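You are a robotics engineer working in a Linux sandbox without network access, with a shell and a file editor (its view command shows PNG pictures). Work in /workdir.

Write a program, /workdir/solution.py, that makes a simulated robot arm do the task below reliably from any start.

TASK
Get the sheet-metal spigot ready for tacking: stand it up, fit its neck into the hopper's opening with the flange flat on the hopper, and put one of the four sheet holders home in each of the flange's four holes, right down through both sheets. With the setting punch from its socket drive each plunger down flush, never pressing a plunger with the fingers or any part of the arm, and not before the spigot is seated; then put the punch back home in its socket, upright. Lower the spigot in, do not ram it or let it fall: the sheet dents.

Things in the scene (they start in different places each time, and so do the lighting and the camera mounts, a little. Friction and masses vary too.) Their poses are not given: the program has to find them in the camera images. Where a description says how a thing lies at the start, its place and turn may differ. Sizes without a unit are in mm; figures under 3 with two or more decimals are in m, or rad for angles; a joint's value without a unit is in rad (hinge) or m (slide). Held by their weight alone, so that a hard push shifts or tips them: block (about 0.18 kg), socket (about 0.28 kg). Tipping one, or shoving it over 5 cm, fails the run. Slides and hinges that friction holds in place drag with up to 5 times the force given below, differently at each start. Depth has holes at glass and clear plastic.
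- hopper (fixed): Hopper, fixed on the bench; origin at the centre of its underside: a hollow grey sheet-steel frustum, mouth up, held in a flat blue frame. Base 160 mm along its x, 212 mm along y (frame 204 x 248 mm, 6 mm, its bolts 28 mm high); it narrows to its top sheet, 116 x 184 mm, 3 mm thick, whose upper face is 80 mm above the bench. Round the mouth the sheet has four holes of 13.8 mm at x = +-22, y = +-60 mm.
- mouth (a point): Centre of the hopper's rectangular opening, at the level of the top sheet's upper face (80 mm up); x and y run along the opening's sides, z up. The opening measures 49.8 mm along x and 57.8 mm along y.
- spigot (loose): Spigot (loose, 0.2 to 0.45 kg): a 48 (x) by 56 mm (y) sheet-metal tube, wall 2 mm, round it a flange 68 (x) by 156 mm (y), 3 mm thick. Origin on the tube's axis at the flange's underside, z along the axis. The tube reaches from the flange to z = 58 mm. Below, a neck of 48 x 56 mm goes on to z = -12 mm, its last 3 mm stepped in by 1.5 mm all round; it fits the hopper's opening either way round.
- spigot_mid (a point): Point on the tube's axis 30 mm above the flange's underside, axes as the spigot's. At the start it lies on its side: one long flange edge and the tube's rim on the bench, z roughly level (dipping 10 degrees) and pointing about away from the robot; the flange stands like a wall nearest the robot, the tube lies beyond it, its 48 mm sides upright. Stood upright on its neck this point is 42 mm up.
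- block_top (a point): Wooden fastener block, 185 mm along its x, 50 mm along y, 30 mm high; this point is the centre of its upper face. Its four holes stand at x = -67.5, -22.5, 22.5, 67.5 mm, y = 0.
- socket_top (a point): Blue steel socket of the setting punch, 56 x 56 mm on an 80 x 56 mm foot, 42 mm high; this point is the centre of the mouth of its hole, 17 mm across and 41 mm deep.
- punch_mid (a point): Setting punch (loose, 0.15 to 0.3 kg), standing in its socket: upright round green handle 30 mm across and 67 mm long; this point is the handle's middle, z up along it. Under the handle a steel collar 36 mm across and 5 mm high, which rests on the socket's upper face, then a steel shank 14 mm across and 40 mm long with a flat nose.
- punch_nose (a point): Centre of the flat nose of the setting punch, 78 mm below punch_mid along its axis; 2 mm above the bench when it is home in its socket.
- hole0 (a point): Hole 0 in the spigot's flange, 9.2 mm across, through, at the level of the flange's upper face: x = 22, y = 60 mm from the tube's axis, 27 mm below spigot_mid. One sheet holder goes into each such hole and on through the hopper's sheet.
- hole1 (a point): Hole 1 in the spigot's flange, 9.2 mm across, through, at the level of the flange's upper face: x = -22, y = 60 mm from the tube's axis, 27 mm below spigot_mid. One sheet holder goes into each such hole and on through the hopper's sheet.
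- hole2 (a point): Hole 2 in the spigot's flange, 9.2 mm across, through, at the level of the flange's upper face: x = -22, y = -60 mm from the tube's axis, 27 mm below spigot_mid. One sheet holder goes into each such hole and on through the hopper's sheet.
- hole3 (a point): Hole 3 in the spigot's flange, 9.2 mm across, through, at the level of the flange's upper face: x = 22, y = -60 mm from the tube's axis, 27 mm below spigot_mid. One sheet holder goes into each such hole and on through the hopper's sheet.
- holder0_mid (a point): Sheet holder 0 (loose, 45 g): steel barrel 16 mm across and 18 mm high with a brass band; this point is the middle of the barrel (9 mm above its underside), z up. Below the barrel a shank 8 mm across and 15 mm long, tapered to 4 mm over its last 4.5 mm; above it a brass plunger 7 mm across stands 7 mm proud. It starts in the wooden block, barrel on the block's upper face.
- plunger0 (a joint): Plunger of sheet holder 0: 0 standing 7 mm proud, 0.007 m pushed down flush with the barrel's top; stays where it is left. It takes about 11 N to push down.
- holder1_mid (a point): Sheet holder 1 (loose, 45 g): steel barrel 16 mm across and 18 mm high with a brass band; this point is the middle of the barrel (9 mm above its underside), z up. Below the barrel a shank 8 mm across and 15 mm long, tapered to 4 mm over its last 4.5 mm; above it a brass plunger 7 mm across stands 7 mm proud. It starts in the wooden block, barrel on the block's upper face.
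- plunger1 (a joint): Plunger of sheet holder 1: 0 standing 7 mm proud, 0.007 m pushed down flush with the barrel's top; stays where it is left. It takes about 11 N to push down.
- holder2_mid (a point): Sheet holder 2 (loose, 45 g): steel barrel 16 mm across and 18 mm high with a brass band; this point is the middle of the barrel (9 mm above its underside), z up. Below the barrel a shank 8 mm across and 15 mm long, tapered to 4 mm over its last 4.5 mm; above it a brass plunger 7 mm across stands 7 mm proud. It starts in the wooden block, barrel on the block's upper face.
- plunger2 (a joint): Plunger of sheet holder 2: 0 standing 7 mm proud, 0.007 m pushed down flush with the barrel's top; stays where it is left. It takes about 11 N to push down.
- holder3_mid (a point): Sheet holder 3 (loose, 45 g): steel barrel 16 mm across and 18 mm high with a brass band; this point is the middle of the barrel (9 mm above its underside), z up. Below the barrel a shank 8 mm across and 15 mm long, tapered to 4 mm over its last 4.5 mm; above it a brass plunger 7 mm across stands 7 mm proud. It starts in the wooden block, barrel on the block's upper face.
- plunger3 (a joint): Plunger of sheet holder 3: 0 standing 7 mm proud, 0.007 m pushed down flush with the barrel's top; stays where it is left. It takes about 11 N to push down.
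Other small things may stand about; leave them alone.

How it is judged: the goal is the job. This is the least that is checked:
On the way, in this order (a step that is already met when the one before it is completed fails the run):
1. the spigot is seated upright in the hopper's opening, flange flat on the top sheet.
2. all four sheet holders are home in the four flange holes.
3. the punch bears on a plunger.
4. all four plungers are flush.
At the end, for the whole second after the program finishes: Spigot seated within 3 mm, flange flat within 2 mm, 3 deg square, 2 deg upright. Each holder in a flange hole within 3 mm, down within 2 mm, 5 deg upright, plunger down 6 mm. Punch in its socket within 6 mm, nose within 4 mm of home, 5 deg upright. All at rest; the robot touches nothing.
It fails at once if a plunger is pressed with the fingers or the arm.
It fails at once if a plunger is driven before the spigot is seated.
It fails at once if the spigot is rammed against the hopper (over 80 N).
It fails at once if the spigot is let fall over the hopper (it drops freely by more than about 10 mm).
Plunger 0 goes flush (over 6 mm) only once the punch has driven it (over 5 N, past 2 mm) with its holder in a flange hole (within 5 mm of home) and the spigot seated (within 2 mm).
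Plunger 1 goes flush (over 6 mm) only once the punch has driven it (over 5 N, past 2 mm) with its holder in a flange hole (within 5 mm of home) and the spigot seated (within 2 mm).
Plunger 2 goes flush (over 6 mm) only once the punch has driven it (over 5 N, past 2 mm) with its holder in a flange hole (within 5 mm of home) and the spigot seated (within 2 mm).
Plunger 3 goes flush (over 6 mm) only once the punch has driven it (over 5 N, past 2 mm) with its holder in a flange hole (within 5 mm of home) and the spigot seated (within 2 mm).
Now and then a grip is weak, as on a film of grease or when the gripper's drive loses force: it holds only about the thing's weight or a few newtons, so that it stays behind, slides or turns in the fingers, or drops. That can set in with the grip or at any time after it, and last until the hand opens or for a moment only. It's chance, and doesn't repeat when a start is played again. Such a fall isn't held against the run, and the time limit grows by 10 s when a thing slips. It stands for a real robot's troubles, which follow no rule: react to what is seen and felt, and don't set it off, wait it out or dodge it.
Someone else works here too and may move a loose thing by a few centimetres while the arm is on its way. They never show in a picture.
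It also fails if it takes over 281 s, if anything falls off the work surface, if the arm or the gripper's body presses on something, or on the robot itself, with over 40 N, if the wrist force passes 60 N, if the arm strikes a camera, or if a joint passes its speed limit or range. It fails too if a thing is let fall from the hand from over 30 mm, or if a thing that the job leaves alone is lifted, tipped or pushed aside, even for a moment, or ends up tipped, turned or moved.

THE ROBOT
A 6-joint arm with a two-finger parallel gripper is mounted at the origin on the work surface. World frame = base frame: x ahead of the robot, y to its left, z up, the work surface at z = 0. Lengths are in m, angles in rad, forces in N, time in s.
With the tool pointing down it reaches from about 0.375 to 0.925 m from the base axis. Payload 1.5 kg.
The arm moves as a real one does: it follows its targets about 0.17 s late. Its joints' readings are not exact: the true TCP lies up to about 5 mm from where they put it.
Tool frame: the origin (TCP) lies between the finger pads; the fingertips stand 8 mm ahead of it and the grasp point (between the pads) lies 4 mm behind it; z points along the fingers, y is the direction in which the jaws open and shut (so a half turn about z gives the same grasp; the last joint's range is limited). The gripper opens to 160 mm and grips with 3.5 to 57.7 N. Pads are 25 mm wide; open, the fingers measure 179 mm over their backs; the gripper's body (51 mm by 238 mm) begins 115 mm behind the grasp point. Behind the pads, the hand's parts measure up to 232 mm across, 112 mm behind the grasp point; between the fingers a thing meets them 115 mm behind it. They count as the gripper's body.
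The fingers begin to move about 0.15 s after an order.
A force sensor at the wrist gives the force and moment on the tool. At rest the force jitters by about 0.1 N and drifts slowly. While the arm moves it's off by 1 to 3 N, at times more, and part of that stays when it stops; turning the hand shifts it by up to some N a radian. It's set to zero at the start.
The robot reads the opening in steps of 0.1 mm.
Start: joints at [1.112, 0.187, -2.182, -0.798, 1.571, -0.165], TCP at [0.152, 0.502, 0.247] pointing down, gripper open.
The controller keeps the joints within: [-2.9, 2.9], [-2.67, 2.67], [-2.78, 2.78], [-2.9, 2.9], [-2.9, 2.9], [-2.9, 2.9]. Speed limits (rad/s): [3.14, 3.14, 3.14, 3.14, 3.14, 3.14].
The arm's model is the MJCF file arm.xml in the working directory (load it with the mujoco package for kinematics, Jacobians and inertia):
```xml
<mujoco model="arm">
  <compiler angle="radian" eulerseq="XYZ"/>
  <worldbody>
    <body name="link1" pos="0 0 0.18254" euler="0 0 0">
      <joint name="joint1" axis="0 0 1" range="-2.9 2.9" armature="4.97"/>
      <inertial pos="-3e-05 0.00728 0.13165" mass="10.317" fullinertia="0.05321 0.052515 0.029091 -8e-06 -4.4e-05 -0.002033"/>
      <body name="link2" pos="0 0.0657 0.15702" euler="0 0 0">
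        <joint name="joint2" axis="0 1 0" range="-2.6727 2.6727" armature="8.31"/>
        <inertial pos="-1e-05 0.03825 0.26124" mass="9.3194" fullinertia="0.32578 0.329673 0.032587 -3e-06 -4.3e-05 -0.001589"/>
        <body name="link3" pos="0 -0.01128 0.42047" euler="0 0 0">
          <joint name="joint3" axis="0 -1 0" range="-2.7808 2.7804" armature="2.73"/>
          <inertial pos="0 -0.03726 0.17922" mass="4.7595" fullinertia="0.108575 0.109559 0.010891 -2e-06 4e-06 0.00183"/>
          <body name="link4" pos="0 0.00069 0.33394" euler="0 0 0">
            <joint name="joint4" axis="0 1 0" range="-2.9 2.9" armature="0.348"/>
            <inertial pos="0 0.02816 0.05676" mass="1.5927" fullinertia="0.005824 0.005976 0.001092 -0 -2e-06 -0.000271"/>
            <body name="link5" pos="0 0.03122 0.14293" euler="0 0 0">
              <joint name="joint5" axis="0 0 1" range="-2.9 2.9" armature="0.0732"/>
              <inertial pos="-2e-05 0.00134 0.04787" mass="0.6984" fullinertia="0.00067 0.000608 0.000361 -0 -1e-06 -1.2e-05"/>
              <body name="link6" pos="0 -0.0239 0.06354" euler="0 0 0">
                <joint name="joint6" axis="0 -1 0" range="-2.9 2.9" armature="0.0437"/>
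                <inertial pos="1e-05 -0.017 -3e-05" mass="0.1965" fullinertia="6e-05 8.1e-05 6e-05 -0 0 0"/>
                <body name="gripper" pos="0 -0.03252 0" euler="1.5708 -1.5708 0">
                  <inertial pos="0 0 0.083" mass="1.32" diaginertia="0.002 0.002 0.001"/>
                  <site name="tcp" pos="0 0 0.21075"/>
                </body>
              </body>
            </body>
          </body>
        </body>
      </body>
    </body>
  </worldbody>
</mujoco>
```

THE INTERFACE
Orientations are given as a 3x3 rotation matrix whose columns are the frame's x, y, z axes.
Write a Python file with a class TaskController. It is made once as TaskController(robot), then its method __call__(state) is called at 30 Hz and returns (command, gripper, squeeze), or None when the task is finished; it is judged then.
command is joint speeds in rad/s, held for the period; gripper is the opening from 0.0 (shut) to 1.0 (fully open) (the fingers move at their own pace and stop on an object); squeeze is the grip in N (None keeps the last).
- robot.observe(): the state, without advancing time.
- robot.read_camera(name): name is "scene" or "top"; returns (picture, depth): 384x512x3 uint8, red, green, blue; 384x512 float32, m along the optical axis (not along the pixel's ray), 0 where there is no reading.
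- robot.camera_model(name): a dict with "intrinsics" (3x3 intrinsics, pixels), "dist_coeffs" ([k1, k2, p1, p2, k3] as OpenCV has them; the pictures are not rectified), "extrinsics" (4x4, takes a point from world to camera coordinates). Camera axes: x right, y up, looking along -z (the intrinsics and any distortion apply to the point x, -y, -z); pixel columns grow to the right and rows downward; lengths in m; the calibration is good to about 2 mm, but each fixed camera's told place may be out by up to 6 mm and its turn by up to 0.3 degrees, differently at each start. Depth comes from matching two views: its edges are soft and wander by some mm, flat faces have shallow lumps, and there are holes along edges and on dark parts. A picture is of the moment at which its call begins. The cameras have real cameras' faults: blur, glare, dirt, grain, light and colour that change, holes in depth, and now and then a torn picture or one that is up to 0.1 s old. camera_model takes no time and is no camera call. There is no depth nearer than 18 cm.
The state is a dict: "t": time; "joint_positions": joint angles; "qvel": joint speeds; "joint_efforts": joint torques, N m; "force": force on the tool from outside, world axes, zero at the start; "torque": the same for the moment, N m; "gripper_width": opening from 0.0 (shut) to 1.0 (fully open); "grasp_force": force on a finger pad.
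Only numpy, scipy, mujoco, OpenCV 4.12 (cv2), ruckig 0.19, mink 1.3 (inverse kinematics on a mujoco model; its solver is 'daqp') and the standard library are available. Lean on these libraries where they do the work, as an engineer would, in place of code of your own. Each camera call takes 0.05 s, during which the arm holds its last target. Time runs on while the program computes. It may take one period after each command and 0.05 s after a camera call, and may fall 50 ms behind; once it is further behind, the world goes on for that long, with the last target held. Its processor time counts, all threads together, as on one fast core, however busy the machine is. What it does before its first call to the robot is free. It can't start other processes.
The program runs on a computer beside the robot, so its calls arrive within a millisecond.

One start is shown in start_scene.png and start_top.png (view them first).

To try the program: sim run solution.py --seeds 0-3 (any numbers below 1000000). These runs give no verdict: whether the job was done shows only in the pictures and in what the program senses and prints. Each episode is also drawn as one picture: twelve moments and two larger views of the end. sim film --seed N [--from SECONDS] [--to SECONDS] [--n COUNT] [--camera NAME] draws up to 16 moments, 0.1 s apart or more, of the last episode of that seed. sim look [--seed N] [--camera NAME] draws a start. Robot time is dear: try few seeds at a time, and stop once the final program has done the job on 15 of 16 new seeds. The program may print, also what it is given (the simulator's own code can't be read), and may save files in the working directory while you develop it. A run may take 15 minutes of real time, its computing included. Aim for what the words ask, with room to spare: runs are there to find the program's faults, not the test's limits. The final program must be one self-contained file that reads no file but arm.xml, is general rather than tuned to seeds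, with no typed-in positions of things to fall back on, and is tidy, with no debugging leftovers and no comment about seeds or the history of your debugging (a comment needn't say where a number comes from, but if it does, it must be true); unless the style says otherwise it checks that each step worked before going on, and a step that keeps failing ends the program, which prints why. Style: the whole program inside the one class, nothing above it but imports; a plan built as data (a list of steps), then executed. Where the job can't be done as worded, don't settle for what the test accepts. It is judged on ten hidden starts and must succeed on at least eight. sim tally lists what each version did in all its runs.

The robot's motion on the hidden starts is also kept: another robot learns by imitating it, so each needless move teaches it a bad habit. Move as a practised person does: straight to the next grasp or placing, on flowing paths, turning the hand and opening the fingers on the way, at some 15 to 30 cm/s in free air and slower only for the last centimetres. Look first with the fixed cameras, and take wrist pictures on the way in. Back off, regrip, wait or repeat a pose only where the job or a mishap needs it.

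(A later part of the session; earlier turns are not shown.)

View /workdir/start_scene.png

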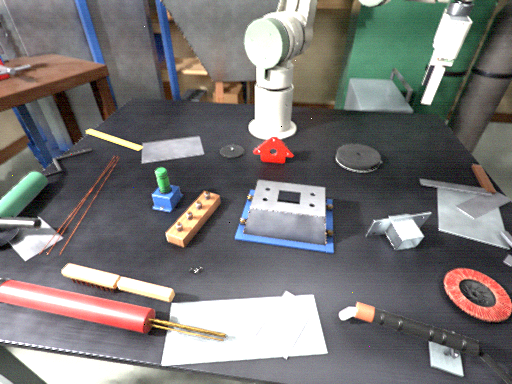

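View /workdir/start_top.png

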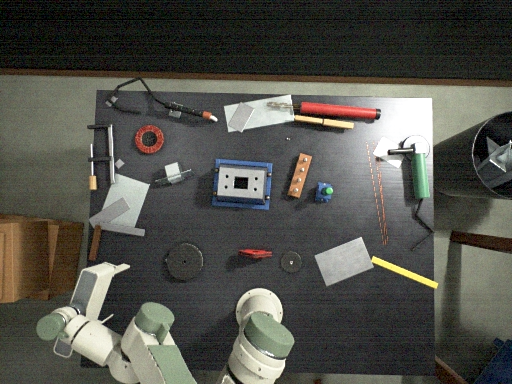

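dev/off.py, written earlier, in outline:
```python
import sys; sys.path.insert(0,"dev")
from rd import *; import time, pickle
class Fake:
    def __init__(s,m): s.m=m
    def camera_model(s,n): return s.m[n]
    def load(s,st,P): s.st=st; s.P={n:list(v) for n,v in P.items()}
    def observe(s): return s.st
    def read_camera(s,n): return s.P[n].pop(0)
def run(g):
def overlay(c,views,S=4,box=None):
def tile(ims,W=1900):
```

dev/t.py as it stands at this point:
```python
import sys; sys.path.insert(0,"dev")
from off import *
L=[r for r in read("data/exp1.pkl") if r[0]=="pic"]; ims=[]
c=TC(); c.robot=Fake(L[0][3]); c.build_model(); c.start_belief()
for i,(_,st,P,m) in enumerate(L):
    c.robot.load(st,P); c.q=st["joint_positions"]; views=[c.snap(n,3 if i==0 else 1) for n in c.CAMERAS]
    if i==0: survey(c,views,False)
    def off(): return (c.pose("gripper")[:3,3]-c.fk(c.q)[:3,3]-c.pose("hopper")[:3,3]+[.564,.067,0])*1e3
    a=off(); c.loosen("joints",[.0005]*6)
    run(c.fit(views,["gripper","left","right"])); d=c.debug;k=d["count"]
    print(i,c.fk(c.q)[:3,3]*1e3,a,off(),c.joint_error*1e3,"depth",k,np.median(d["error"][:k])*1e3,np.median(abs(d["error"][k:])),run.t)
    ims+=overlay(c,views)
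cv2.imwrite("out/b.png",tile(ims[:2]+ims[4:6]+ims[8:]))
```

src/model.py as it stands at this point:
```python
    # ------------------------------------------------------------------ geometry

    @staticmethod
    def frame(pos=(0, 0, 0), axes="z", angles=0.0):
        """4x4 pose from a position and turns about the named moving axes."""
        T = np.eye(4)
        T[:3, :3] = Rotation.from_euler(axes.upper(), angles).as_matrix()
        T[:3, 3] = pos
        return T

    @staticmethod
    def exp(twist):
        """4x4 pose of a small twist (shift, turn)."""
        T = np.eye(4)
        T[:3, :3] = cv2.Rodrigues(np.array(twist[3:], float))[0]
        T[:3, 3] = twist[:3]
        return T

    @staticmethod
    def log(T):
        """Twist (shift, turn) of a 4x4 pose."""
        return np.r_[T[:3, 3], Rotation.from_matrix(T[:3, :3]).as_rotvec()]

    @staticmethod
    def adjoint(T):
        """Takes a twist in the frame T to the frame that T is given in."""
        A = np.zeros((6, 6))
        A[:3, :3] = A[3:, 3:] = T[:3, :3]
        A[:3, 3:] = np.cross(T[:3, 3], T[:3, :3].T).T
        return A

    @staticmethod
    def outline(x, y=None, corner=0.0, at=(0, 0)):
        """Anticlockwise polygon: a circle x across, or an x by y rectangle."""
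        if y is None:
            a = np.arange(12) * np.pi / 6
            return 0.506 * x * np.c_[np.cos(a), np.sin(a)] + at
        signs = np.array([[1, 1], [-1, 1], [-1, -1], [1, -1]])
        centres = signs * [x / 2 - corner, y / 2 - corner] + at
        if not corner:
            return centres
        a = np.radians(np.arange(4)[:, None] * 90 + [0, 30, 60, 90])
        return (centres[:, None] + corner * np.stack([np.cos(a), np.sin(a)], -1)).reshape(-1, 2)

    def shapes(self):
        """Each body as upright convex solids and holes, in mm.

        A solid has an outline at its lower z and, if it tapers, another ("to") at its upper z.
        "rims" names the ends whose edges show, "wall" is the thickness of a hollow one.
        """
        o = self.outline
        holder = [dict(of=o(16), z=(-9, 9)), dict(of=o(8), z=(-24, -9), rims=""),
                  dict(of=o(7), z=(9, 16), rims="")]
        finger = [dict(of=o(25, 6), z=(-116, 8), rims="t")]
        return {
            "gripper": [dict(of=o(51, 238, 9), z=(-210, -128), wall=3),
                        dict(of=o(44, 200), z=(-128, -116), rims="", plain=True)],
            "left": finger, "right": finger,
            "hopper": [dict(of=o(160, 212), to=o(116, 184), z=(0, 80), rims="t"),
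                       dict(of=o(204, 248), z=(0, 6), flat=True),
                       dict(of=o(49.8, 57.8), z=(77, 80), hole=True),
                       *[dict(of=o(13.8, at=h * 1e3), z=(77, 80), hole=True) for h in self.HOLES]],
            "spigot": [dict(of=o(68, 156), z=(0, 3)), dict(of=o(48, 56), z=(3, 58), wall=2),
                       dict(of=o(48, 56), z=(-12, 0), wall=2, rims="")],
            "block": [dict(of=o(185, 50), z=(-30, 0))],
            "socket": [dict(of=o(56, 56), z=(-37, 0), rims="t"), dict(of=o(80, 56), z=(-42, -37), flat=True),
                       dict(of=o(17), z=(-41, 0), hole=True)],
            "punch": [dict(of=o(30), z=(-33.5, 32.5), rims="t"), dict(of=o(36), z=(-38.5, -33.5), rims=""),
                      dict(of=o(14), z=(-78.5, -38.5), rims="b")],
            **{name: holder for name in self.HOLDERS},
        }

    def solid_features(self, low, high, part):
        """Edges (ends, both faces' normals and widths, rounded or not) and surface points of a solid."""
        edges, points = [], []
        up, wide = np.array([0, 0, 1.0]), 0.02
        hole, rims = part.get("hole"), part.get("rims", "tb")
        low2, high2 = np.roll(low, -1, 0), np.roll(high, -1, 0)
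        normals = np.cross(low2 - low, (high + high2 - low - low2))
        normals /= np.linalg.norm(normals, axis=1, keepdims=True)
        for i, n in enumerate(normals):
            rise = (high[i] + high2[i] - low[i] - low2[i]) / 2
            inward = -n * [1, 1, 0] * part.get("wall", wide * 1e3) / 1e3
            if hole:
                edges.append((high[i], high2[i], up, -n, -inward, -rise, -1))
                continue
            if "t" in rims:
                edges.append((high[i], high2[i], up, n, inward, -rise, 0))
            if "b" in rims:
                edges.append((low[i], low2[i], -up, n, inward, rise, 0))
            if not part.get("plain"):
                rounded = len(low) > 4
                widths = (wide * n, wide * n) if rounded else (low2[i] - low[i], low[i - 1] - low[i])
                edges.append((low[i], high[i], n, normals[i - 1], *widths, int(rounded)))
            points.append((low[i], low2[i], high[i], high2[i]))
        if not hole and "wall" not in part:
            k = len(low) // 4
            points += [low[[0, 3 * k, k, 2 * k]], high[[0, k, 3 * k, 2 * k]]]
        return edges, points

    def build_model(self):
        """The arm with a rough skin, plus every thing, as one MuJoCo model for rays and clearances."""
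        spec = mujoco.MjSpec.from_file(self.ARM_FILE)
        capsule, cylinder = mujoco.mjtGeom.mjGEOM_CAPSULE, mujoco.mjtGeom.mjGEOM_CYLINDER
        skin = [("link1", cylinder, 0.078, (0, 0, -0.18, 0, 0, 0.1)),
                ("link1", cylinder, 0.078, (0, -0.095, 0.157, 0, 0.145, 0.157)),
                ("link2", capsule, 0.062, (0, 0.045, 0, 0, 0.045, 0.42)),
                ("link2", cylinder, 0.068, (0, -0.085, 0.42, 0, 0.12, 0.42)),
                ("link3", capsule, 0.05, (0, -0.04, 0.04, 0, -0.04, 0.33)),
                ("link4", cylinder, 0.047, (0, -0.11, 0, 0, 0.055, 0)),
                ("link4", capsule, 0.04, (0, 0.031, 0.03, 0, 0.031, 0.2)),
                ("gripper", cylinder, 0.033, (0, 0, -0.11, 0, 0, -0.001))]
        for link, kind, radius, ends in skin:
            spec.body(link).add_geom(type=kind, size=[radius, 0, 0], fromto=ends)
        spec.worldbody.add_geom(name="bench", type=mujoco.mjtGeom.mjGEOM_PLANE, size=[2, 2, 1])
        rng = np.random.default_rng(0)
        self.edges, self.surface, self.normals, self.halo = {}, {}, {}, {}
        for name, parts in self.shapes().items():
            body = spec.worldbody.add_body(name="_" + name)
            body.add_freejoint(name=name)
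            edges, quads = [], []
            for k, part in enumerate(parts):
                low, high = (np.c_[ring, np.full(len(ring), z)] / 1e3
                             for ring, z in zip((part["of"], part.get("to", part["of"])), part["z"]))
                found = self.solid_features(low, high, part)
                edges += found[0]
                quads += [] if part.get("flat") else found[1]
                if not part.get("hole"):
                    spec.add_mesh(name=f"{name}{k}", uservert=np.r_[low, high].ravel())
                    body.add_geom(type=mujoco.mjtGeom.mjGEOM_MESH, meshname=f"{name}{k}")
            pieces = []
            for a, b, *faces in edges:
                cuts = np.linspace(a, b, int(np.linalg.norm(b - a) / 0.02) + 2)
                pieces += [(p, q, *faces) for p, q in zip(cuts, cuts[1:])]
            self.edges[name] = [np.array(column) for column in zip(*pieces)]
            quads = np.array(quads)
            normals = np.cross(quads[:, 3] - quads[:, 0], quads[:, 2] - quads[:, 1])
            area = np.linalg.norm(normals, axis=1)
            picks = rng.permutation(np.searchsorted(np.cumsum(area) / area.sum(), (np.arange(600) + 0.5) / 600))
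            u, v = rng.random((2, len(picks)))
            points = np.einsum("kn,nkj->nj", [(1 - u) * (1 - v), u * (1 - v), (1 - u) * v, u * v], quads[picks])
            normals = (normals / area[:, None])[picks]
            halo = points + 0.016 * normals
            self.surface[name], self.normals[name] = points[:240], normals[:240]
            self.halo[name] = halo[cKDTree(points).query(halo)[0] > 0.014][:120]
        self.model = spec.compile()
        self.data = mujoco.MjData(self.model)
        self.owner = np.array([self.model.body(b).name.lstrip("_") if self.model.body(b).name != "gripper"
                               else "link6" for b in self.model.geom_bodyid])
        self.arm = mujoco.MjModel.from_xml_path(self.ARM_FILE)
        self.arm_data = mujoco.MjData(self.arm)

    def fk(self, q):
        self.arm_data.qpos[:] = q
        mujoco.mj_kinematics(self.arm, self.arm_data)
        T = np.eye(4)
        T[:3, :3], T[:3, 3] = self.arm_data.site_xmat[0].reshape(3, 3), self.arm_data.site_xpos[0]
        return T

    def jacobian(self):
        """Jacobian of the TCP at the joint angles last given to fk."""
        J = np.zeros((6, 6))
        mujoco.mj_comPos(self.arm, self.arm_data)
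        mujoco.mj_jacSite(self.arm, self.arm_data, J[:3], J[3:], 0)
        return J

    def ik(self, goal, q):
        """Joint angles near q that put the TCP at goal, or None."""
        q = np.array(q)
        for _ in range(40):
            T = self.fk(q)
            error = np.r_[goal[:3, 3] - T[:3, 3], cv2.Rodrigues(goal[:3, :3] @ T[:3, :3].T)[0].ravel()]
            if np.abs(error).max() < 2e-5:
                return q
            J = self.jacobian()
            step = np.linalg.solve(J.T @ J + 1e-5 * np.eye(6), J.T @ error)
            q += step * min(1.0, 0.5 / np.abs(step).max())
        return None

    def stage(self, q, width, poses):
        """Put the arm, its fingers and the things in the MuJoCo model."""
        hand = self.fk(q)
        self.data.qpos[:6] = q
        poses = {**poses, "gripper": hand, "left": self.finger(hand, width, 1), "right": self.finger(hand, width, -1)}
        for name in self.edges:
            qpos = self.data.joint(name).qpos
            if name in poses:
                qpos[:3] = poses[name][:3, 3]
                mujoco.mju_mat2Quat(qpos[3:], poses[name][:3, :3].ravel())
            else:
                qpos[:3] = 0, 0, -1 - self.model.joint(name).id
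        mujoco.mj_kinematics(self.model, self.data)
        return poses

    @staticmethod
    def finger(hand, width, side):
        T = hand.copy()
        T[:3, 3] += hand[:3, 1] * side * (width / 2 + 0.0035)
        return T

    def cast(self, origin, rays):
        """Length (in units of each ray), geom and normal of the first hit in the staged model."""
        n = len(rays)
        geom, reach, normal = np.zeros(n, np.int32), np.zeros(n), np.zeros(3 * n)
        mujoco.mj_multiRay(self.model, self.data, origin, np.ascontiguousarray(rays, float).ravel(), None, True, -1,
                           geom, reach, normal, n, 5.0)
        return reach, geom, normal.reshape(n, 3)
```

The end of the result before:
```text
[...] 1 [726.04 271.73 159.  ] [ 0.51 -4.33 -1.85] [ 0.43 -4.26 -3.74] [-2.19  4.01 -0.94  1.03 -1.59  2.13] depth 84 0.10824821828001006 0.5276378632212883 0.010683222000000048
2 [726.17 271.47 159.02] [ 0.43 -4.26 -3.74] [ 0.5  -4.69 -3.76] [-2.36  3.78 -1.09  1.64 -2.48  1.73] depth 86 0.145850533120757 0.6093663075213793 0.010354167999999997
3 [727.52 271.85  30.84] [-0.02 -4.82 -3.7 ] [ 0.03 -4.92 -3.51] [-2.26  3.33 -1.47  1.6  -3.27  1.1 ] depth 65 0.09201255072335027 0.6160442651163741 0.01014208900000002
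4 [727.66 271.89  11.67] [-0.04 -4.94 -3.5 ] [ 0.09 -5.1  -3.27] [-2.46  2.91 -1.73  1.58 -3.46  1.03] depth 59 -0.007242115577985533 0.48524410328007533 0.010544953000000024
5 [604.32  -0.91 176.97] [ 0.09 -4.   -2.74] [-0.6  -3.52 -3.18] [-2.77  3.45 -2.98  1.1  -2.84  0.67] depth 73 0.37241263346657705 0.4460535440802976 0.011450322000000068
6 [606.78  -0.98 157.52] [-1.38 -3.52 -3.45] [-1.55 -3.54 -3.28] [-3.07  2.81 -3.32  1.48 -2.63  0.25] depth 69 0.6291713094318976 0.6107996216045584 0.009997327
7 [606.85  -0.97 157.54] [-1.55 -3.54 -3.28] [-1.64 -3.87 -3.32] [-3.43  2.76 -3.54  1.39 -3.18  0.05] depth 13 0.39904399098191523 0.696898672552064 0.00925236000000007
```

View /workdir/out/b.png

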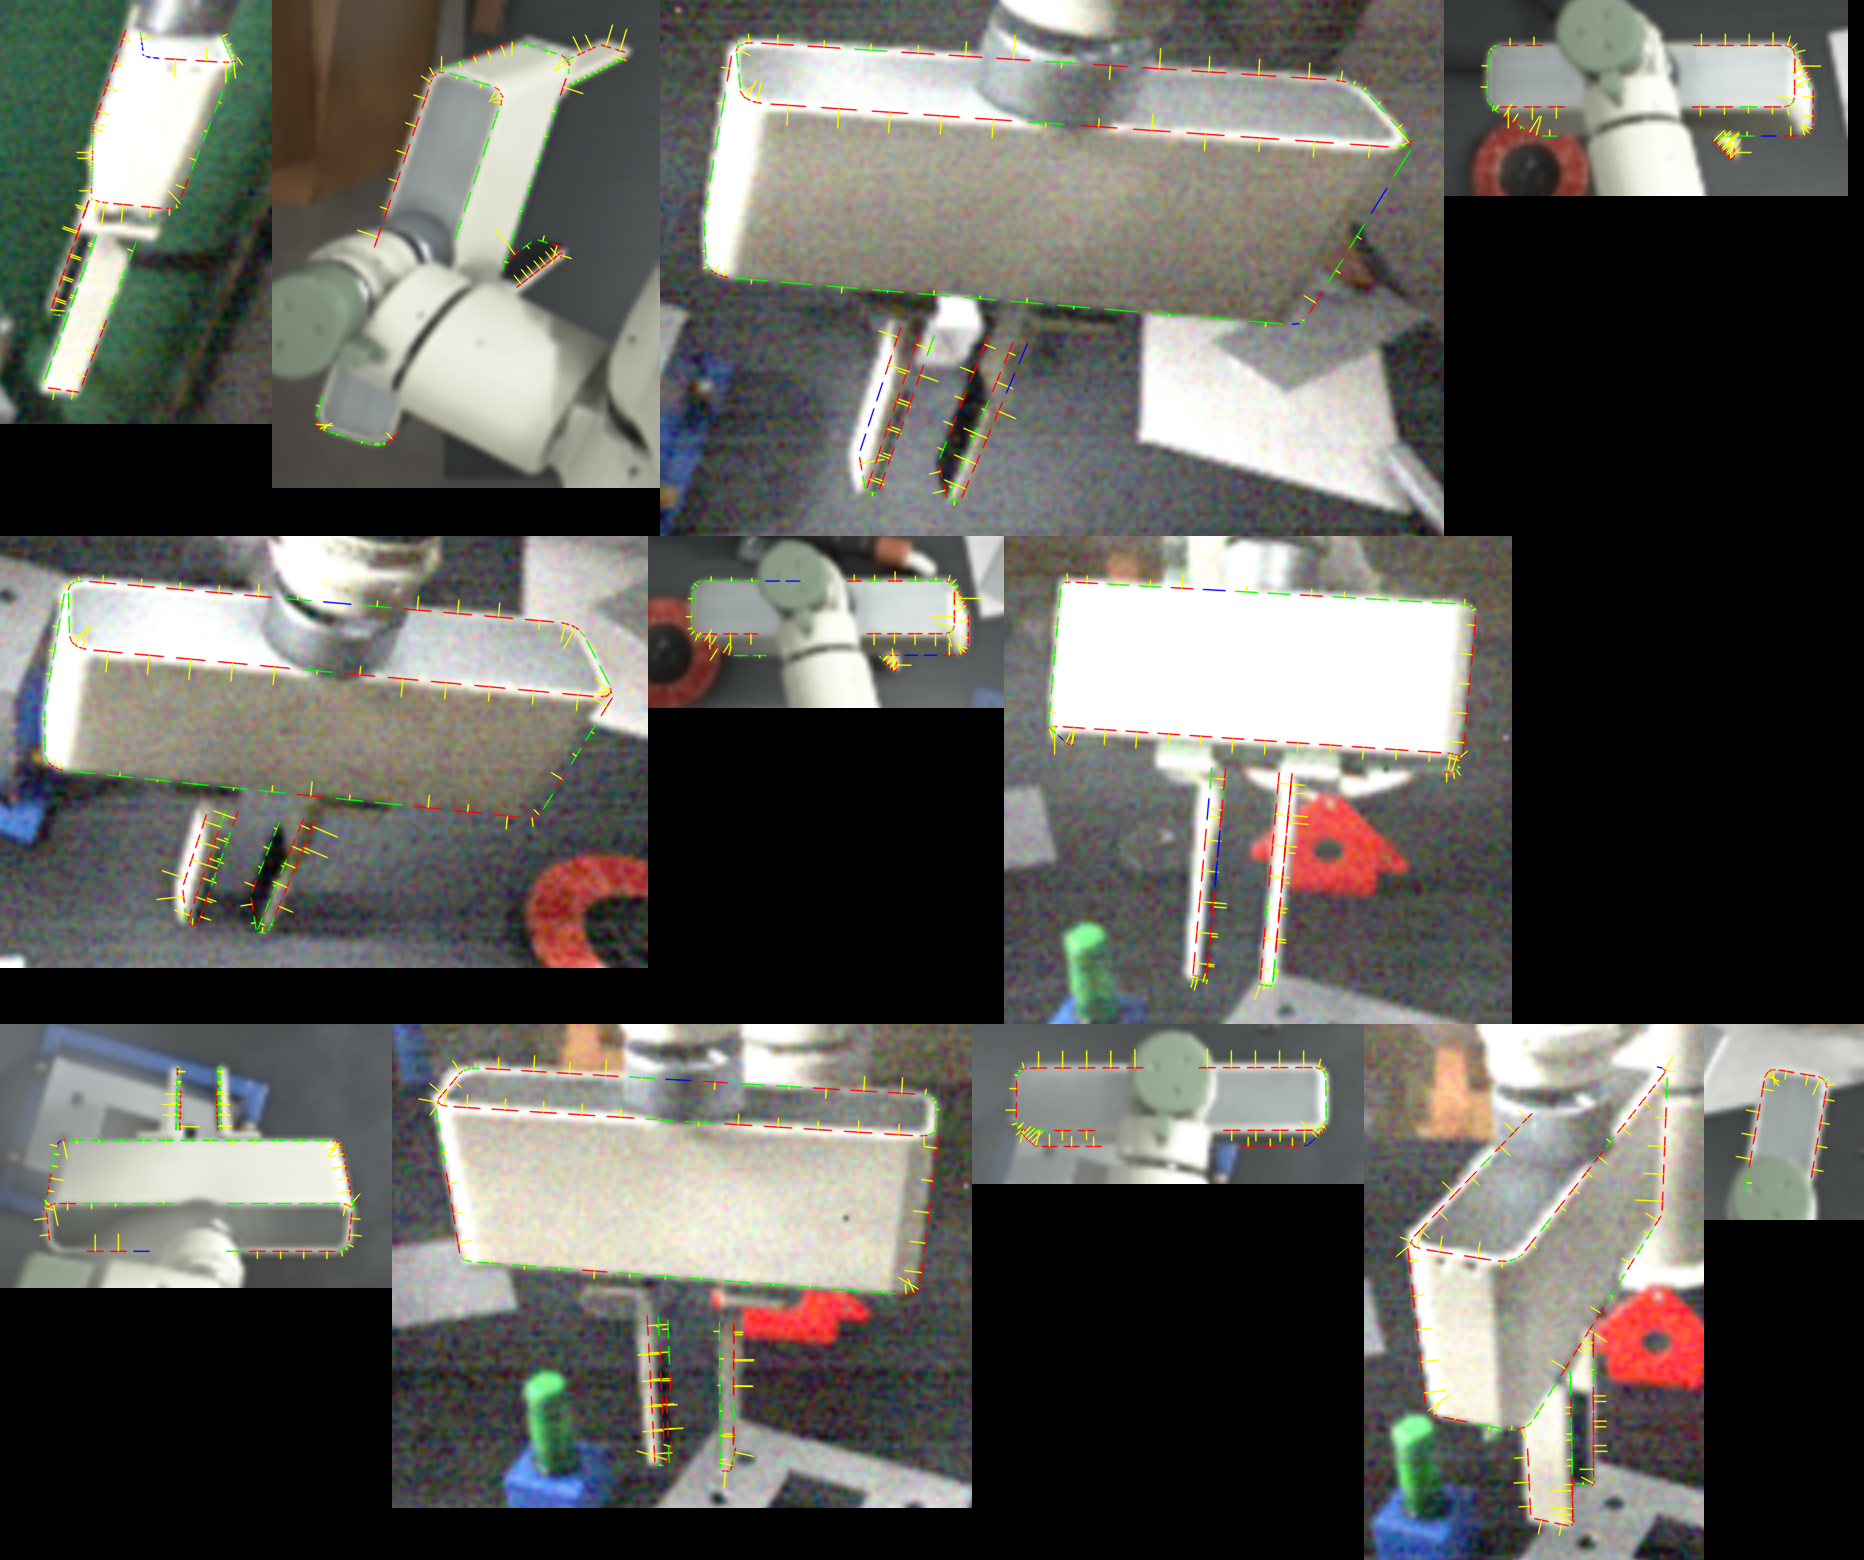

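```bash
cd /workdir && sed -i 's/z=(-210, -128), wall=3)/z=(-210, -128))/' src/model.py && cat > dev/t.py <<'E'
import sys; sys.path.insert(0,"dev")
from off import *
import copy
L=[r for r in read("data/exp1.pkl") if r[0]=="pic"]
c=TC(); c.robot=Fake(L[0][3]); c.build_model(); c.start_belief(); V=[]
for i,(_,st,P,m) in enumerate(L):
    c.robot.load(st,P); V.append([c.snap(n,3) for n in c.CAMERAS])
c.q=V[0][0]["q"]; survey(c,V[0],False); B=copy.deepcopy((c.cov,c.local,c.joint_error,c.lenses)); base=TC.shapes
def ev(p,names,pr=False):
    def sh(s):
        d=base(s);o=s.outline; d["gripper"][0]=dict(of=o(p[0],p[1],p[2]),z=(p[3],p[4]))
        d["left"]=[dict(of=o(p[5],p[6],at=(0,p[6]/2-3.5+p[9])),to=o(p[5],p[7],at=(0,p[7]/2-3.5+p[9])),z=(-116,p[8]),rims="t")]
        d["right"]=[dict(of=o(p[5],p[6],at=(0,-p[6]/2+3.5-p[9])),to=o(p[5],p[7],at=(0,-p[7]/2+3.5-p[9])),z=(-116,p[8]),rims="t")]
        return d
    TC.shapes=sh; c.build_model(); c.cov,c.local,c.joint_error,c.lenses=copy.deepcopy(B); E=[]
    for v in V:
        c.q=v[0]["q"]; c.loosen("joints",[.0003]*6); run(c.fit(v,names)); d=c.debug;k=d["count"]
        E.append(np.c_[d["error"][k:],d["trust"][k:]/d["sigma"][k:]**2])
        if pr: print((c.pose("gripper")[:3,3]-c.fk(c.q)[:3,3]-c.pose("hopper")[:3,3]+[.564,.067,0])*1e3,c.joint_error*1e3,np.median(abs(d["error"][k:])),np.median(d["error"][:k])*1e3)
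    E=np.vstack(E); return np.average(np.minimum(abs(E[:,0]),.8),weights=E[:,1])
p=np.array([51,238,9,-210,-128,25,9,6,8,0.])
for names,idx in ((["gripper"],range(5)),(["gripper","left","right"],range(5,10))):
  b=ev(p,names)
  for s in (1.5,1,.5):
    for i in idx:
        for d in (s,-s):
            while True:
                r=p.copy(); r[i]+=d; e=ev(r,names)
                if e<b-2e-4: b,p=e,r
                else: break
    print(p,b)
  ev(p,names,True)
E
OMP_NUM_THREADS=1 python dev/t.py
```

```text
[  52.5  236.5   12.  -210.  -128.    25.     9.     6.     8.     0. ] 0.3375348444949363
[  52.5  237.5   14.  -210.  -129.    25.     9.     6.     8.     0. ] 0.33207822398988346
[  52.5  237.5   14.  -211.  -129.5   25.     9.     6.     8.     0. ] 0.3208788181178739
[ 1.63 -3.08 -2.68] [-1.85  3.17 -1.94  0.96 -0.19  0.54] 0.44599588608832097 -0.14217125496016536
[-0.62 -4.45 -5.02] [-3.25  4.83 -1.88  2.01  1.01 -1.31] 0.24181461792789788 0.22295055227091934
[-0.76 -4.52 -5.09] [-3.38  4.5  -2.16  2.96  1.48 -1.91] 0.2330184979207505 0.06608213570621875
[-1.48 -4.75 -4.94] [-3.55  4.19 -2.16  3.92  1.64 -1.91] 0.28829719636404316 -0.08063395625646134
[-1.68 -4.83 -4.96] [-3.68  3.94 -2.28  4.77  1.81 -2.08] 0.22343653076794717 0.08219581802025126
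[-0.94 -3.28 -4.27] [-4.03  4.27 -2.77  3.44  1.4  -2.27] 0.3161992425961147 0.39020019861950866
[-2.15 -3.36 -4.46] [-4.05  4.5  -2.74  3.33  1.22 -2.22] 0.3420777702698882 0.6199250137376566
[-2.13 -3.47 -4.4 ] [-4.15  4.44 -2.65  3.37  1.1  -2.32] 0.35393065617171354 -0.6368920172780782
[  52.5  237.5   14.  -211.  -129.5   22.     7.5   -1.5    8.     3. ] 0.3557323038495557
[  52.5  237.5   14.  -211.  -129.5   24.     8.5   -1.5    8.     3. ] 0.35188610418334293
[  52.5  237.5   14.  -211.  -129.5   23.5    8.5   -1.5    8.5    3. ] 0.35069603820636375
[ 1.6  -3.52 -3.  ] [-2.24  3.32 -2.29  1.35 -0.29  1.06] 0.5209351589772935 -0.5007401682058272
[-0.74 -5.17 -5.03] [-3.61  4.46 -2.15  2.81 -0.48 -1.28] 0.312639786464581 0.16773806282330891
[-0.89 -5.19 -5.1 ] [-3.66  4.07 -2.49  3.82 -0.2  -2.08] 0.2852421423927936 0.12130347554755833
[-1.56 -5.4  -4.97] [-3.78  3.89 -2.39  4.71 -0.12 -2.15] 0.30415702396321664 -0.06675819795338073
[-1.72 -5.34 -4.95] [-3.78  3.69 -2.46  5.34  0.14 -2.31] 0.2609528645843207 0.11137002742541187
[-0.99 -3.92 -4.34] [-4.05  4.15 -2.6   3.83 -0.59 -2.35] 0.34921921833467484 0.3460329673681445
[-2.12 -4.12 -4.33] [-3.97  4.49 -2.44  3.32 -1.24 -2.23] 0.4193489568355072 0.6272534902445777
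[-2.06 -4.21 -4.29] [-4.    4.51 -2.38  3.19 -1.46 -2.3 ] 0.41951180709267655 -0.6314140608902122
<string>:153: RuntimeWarning: invalid value encountered in divide
```

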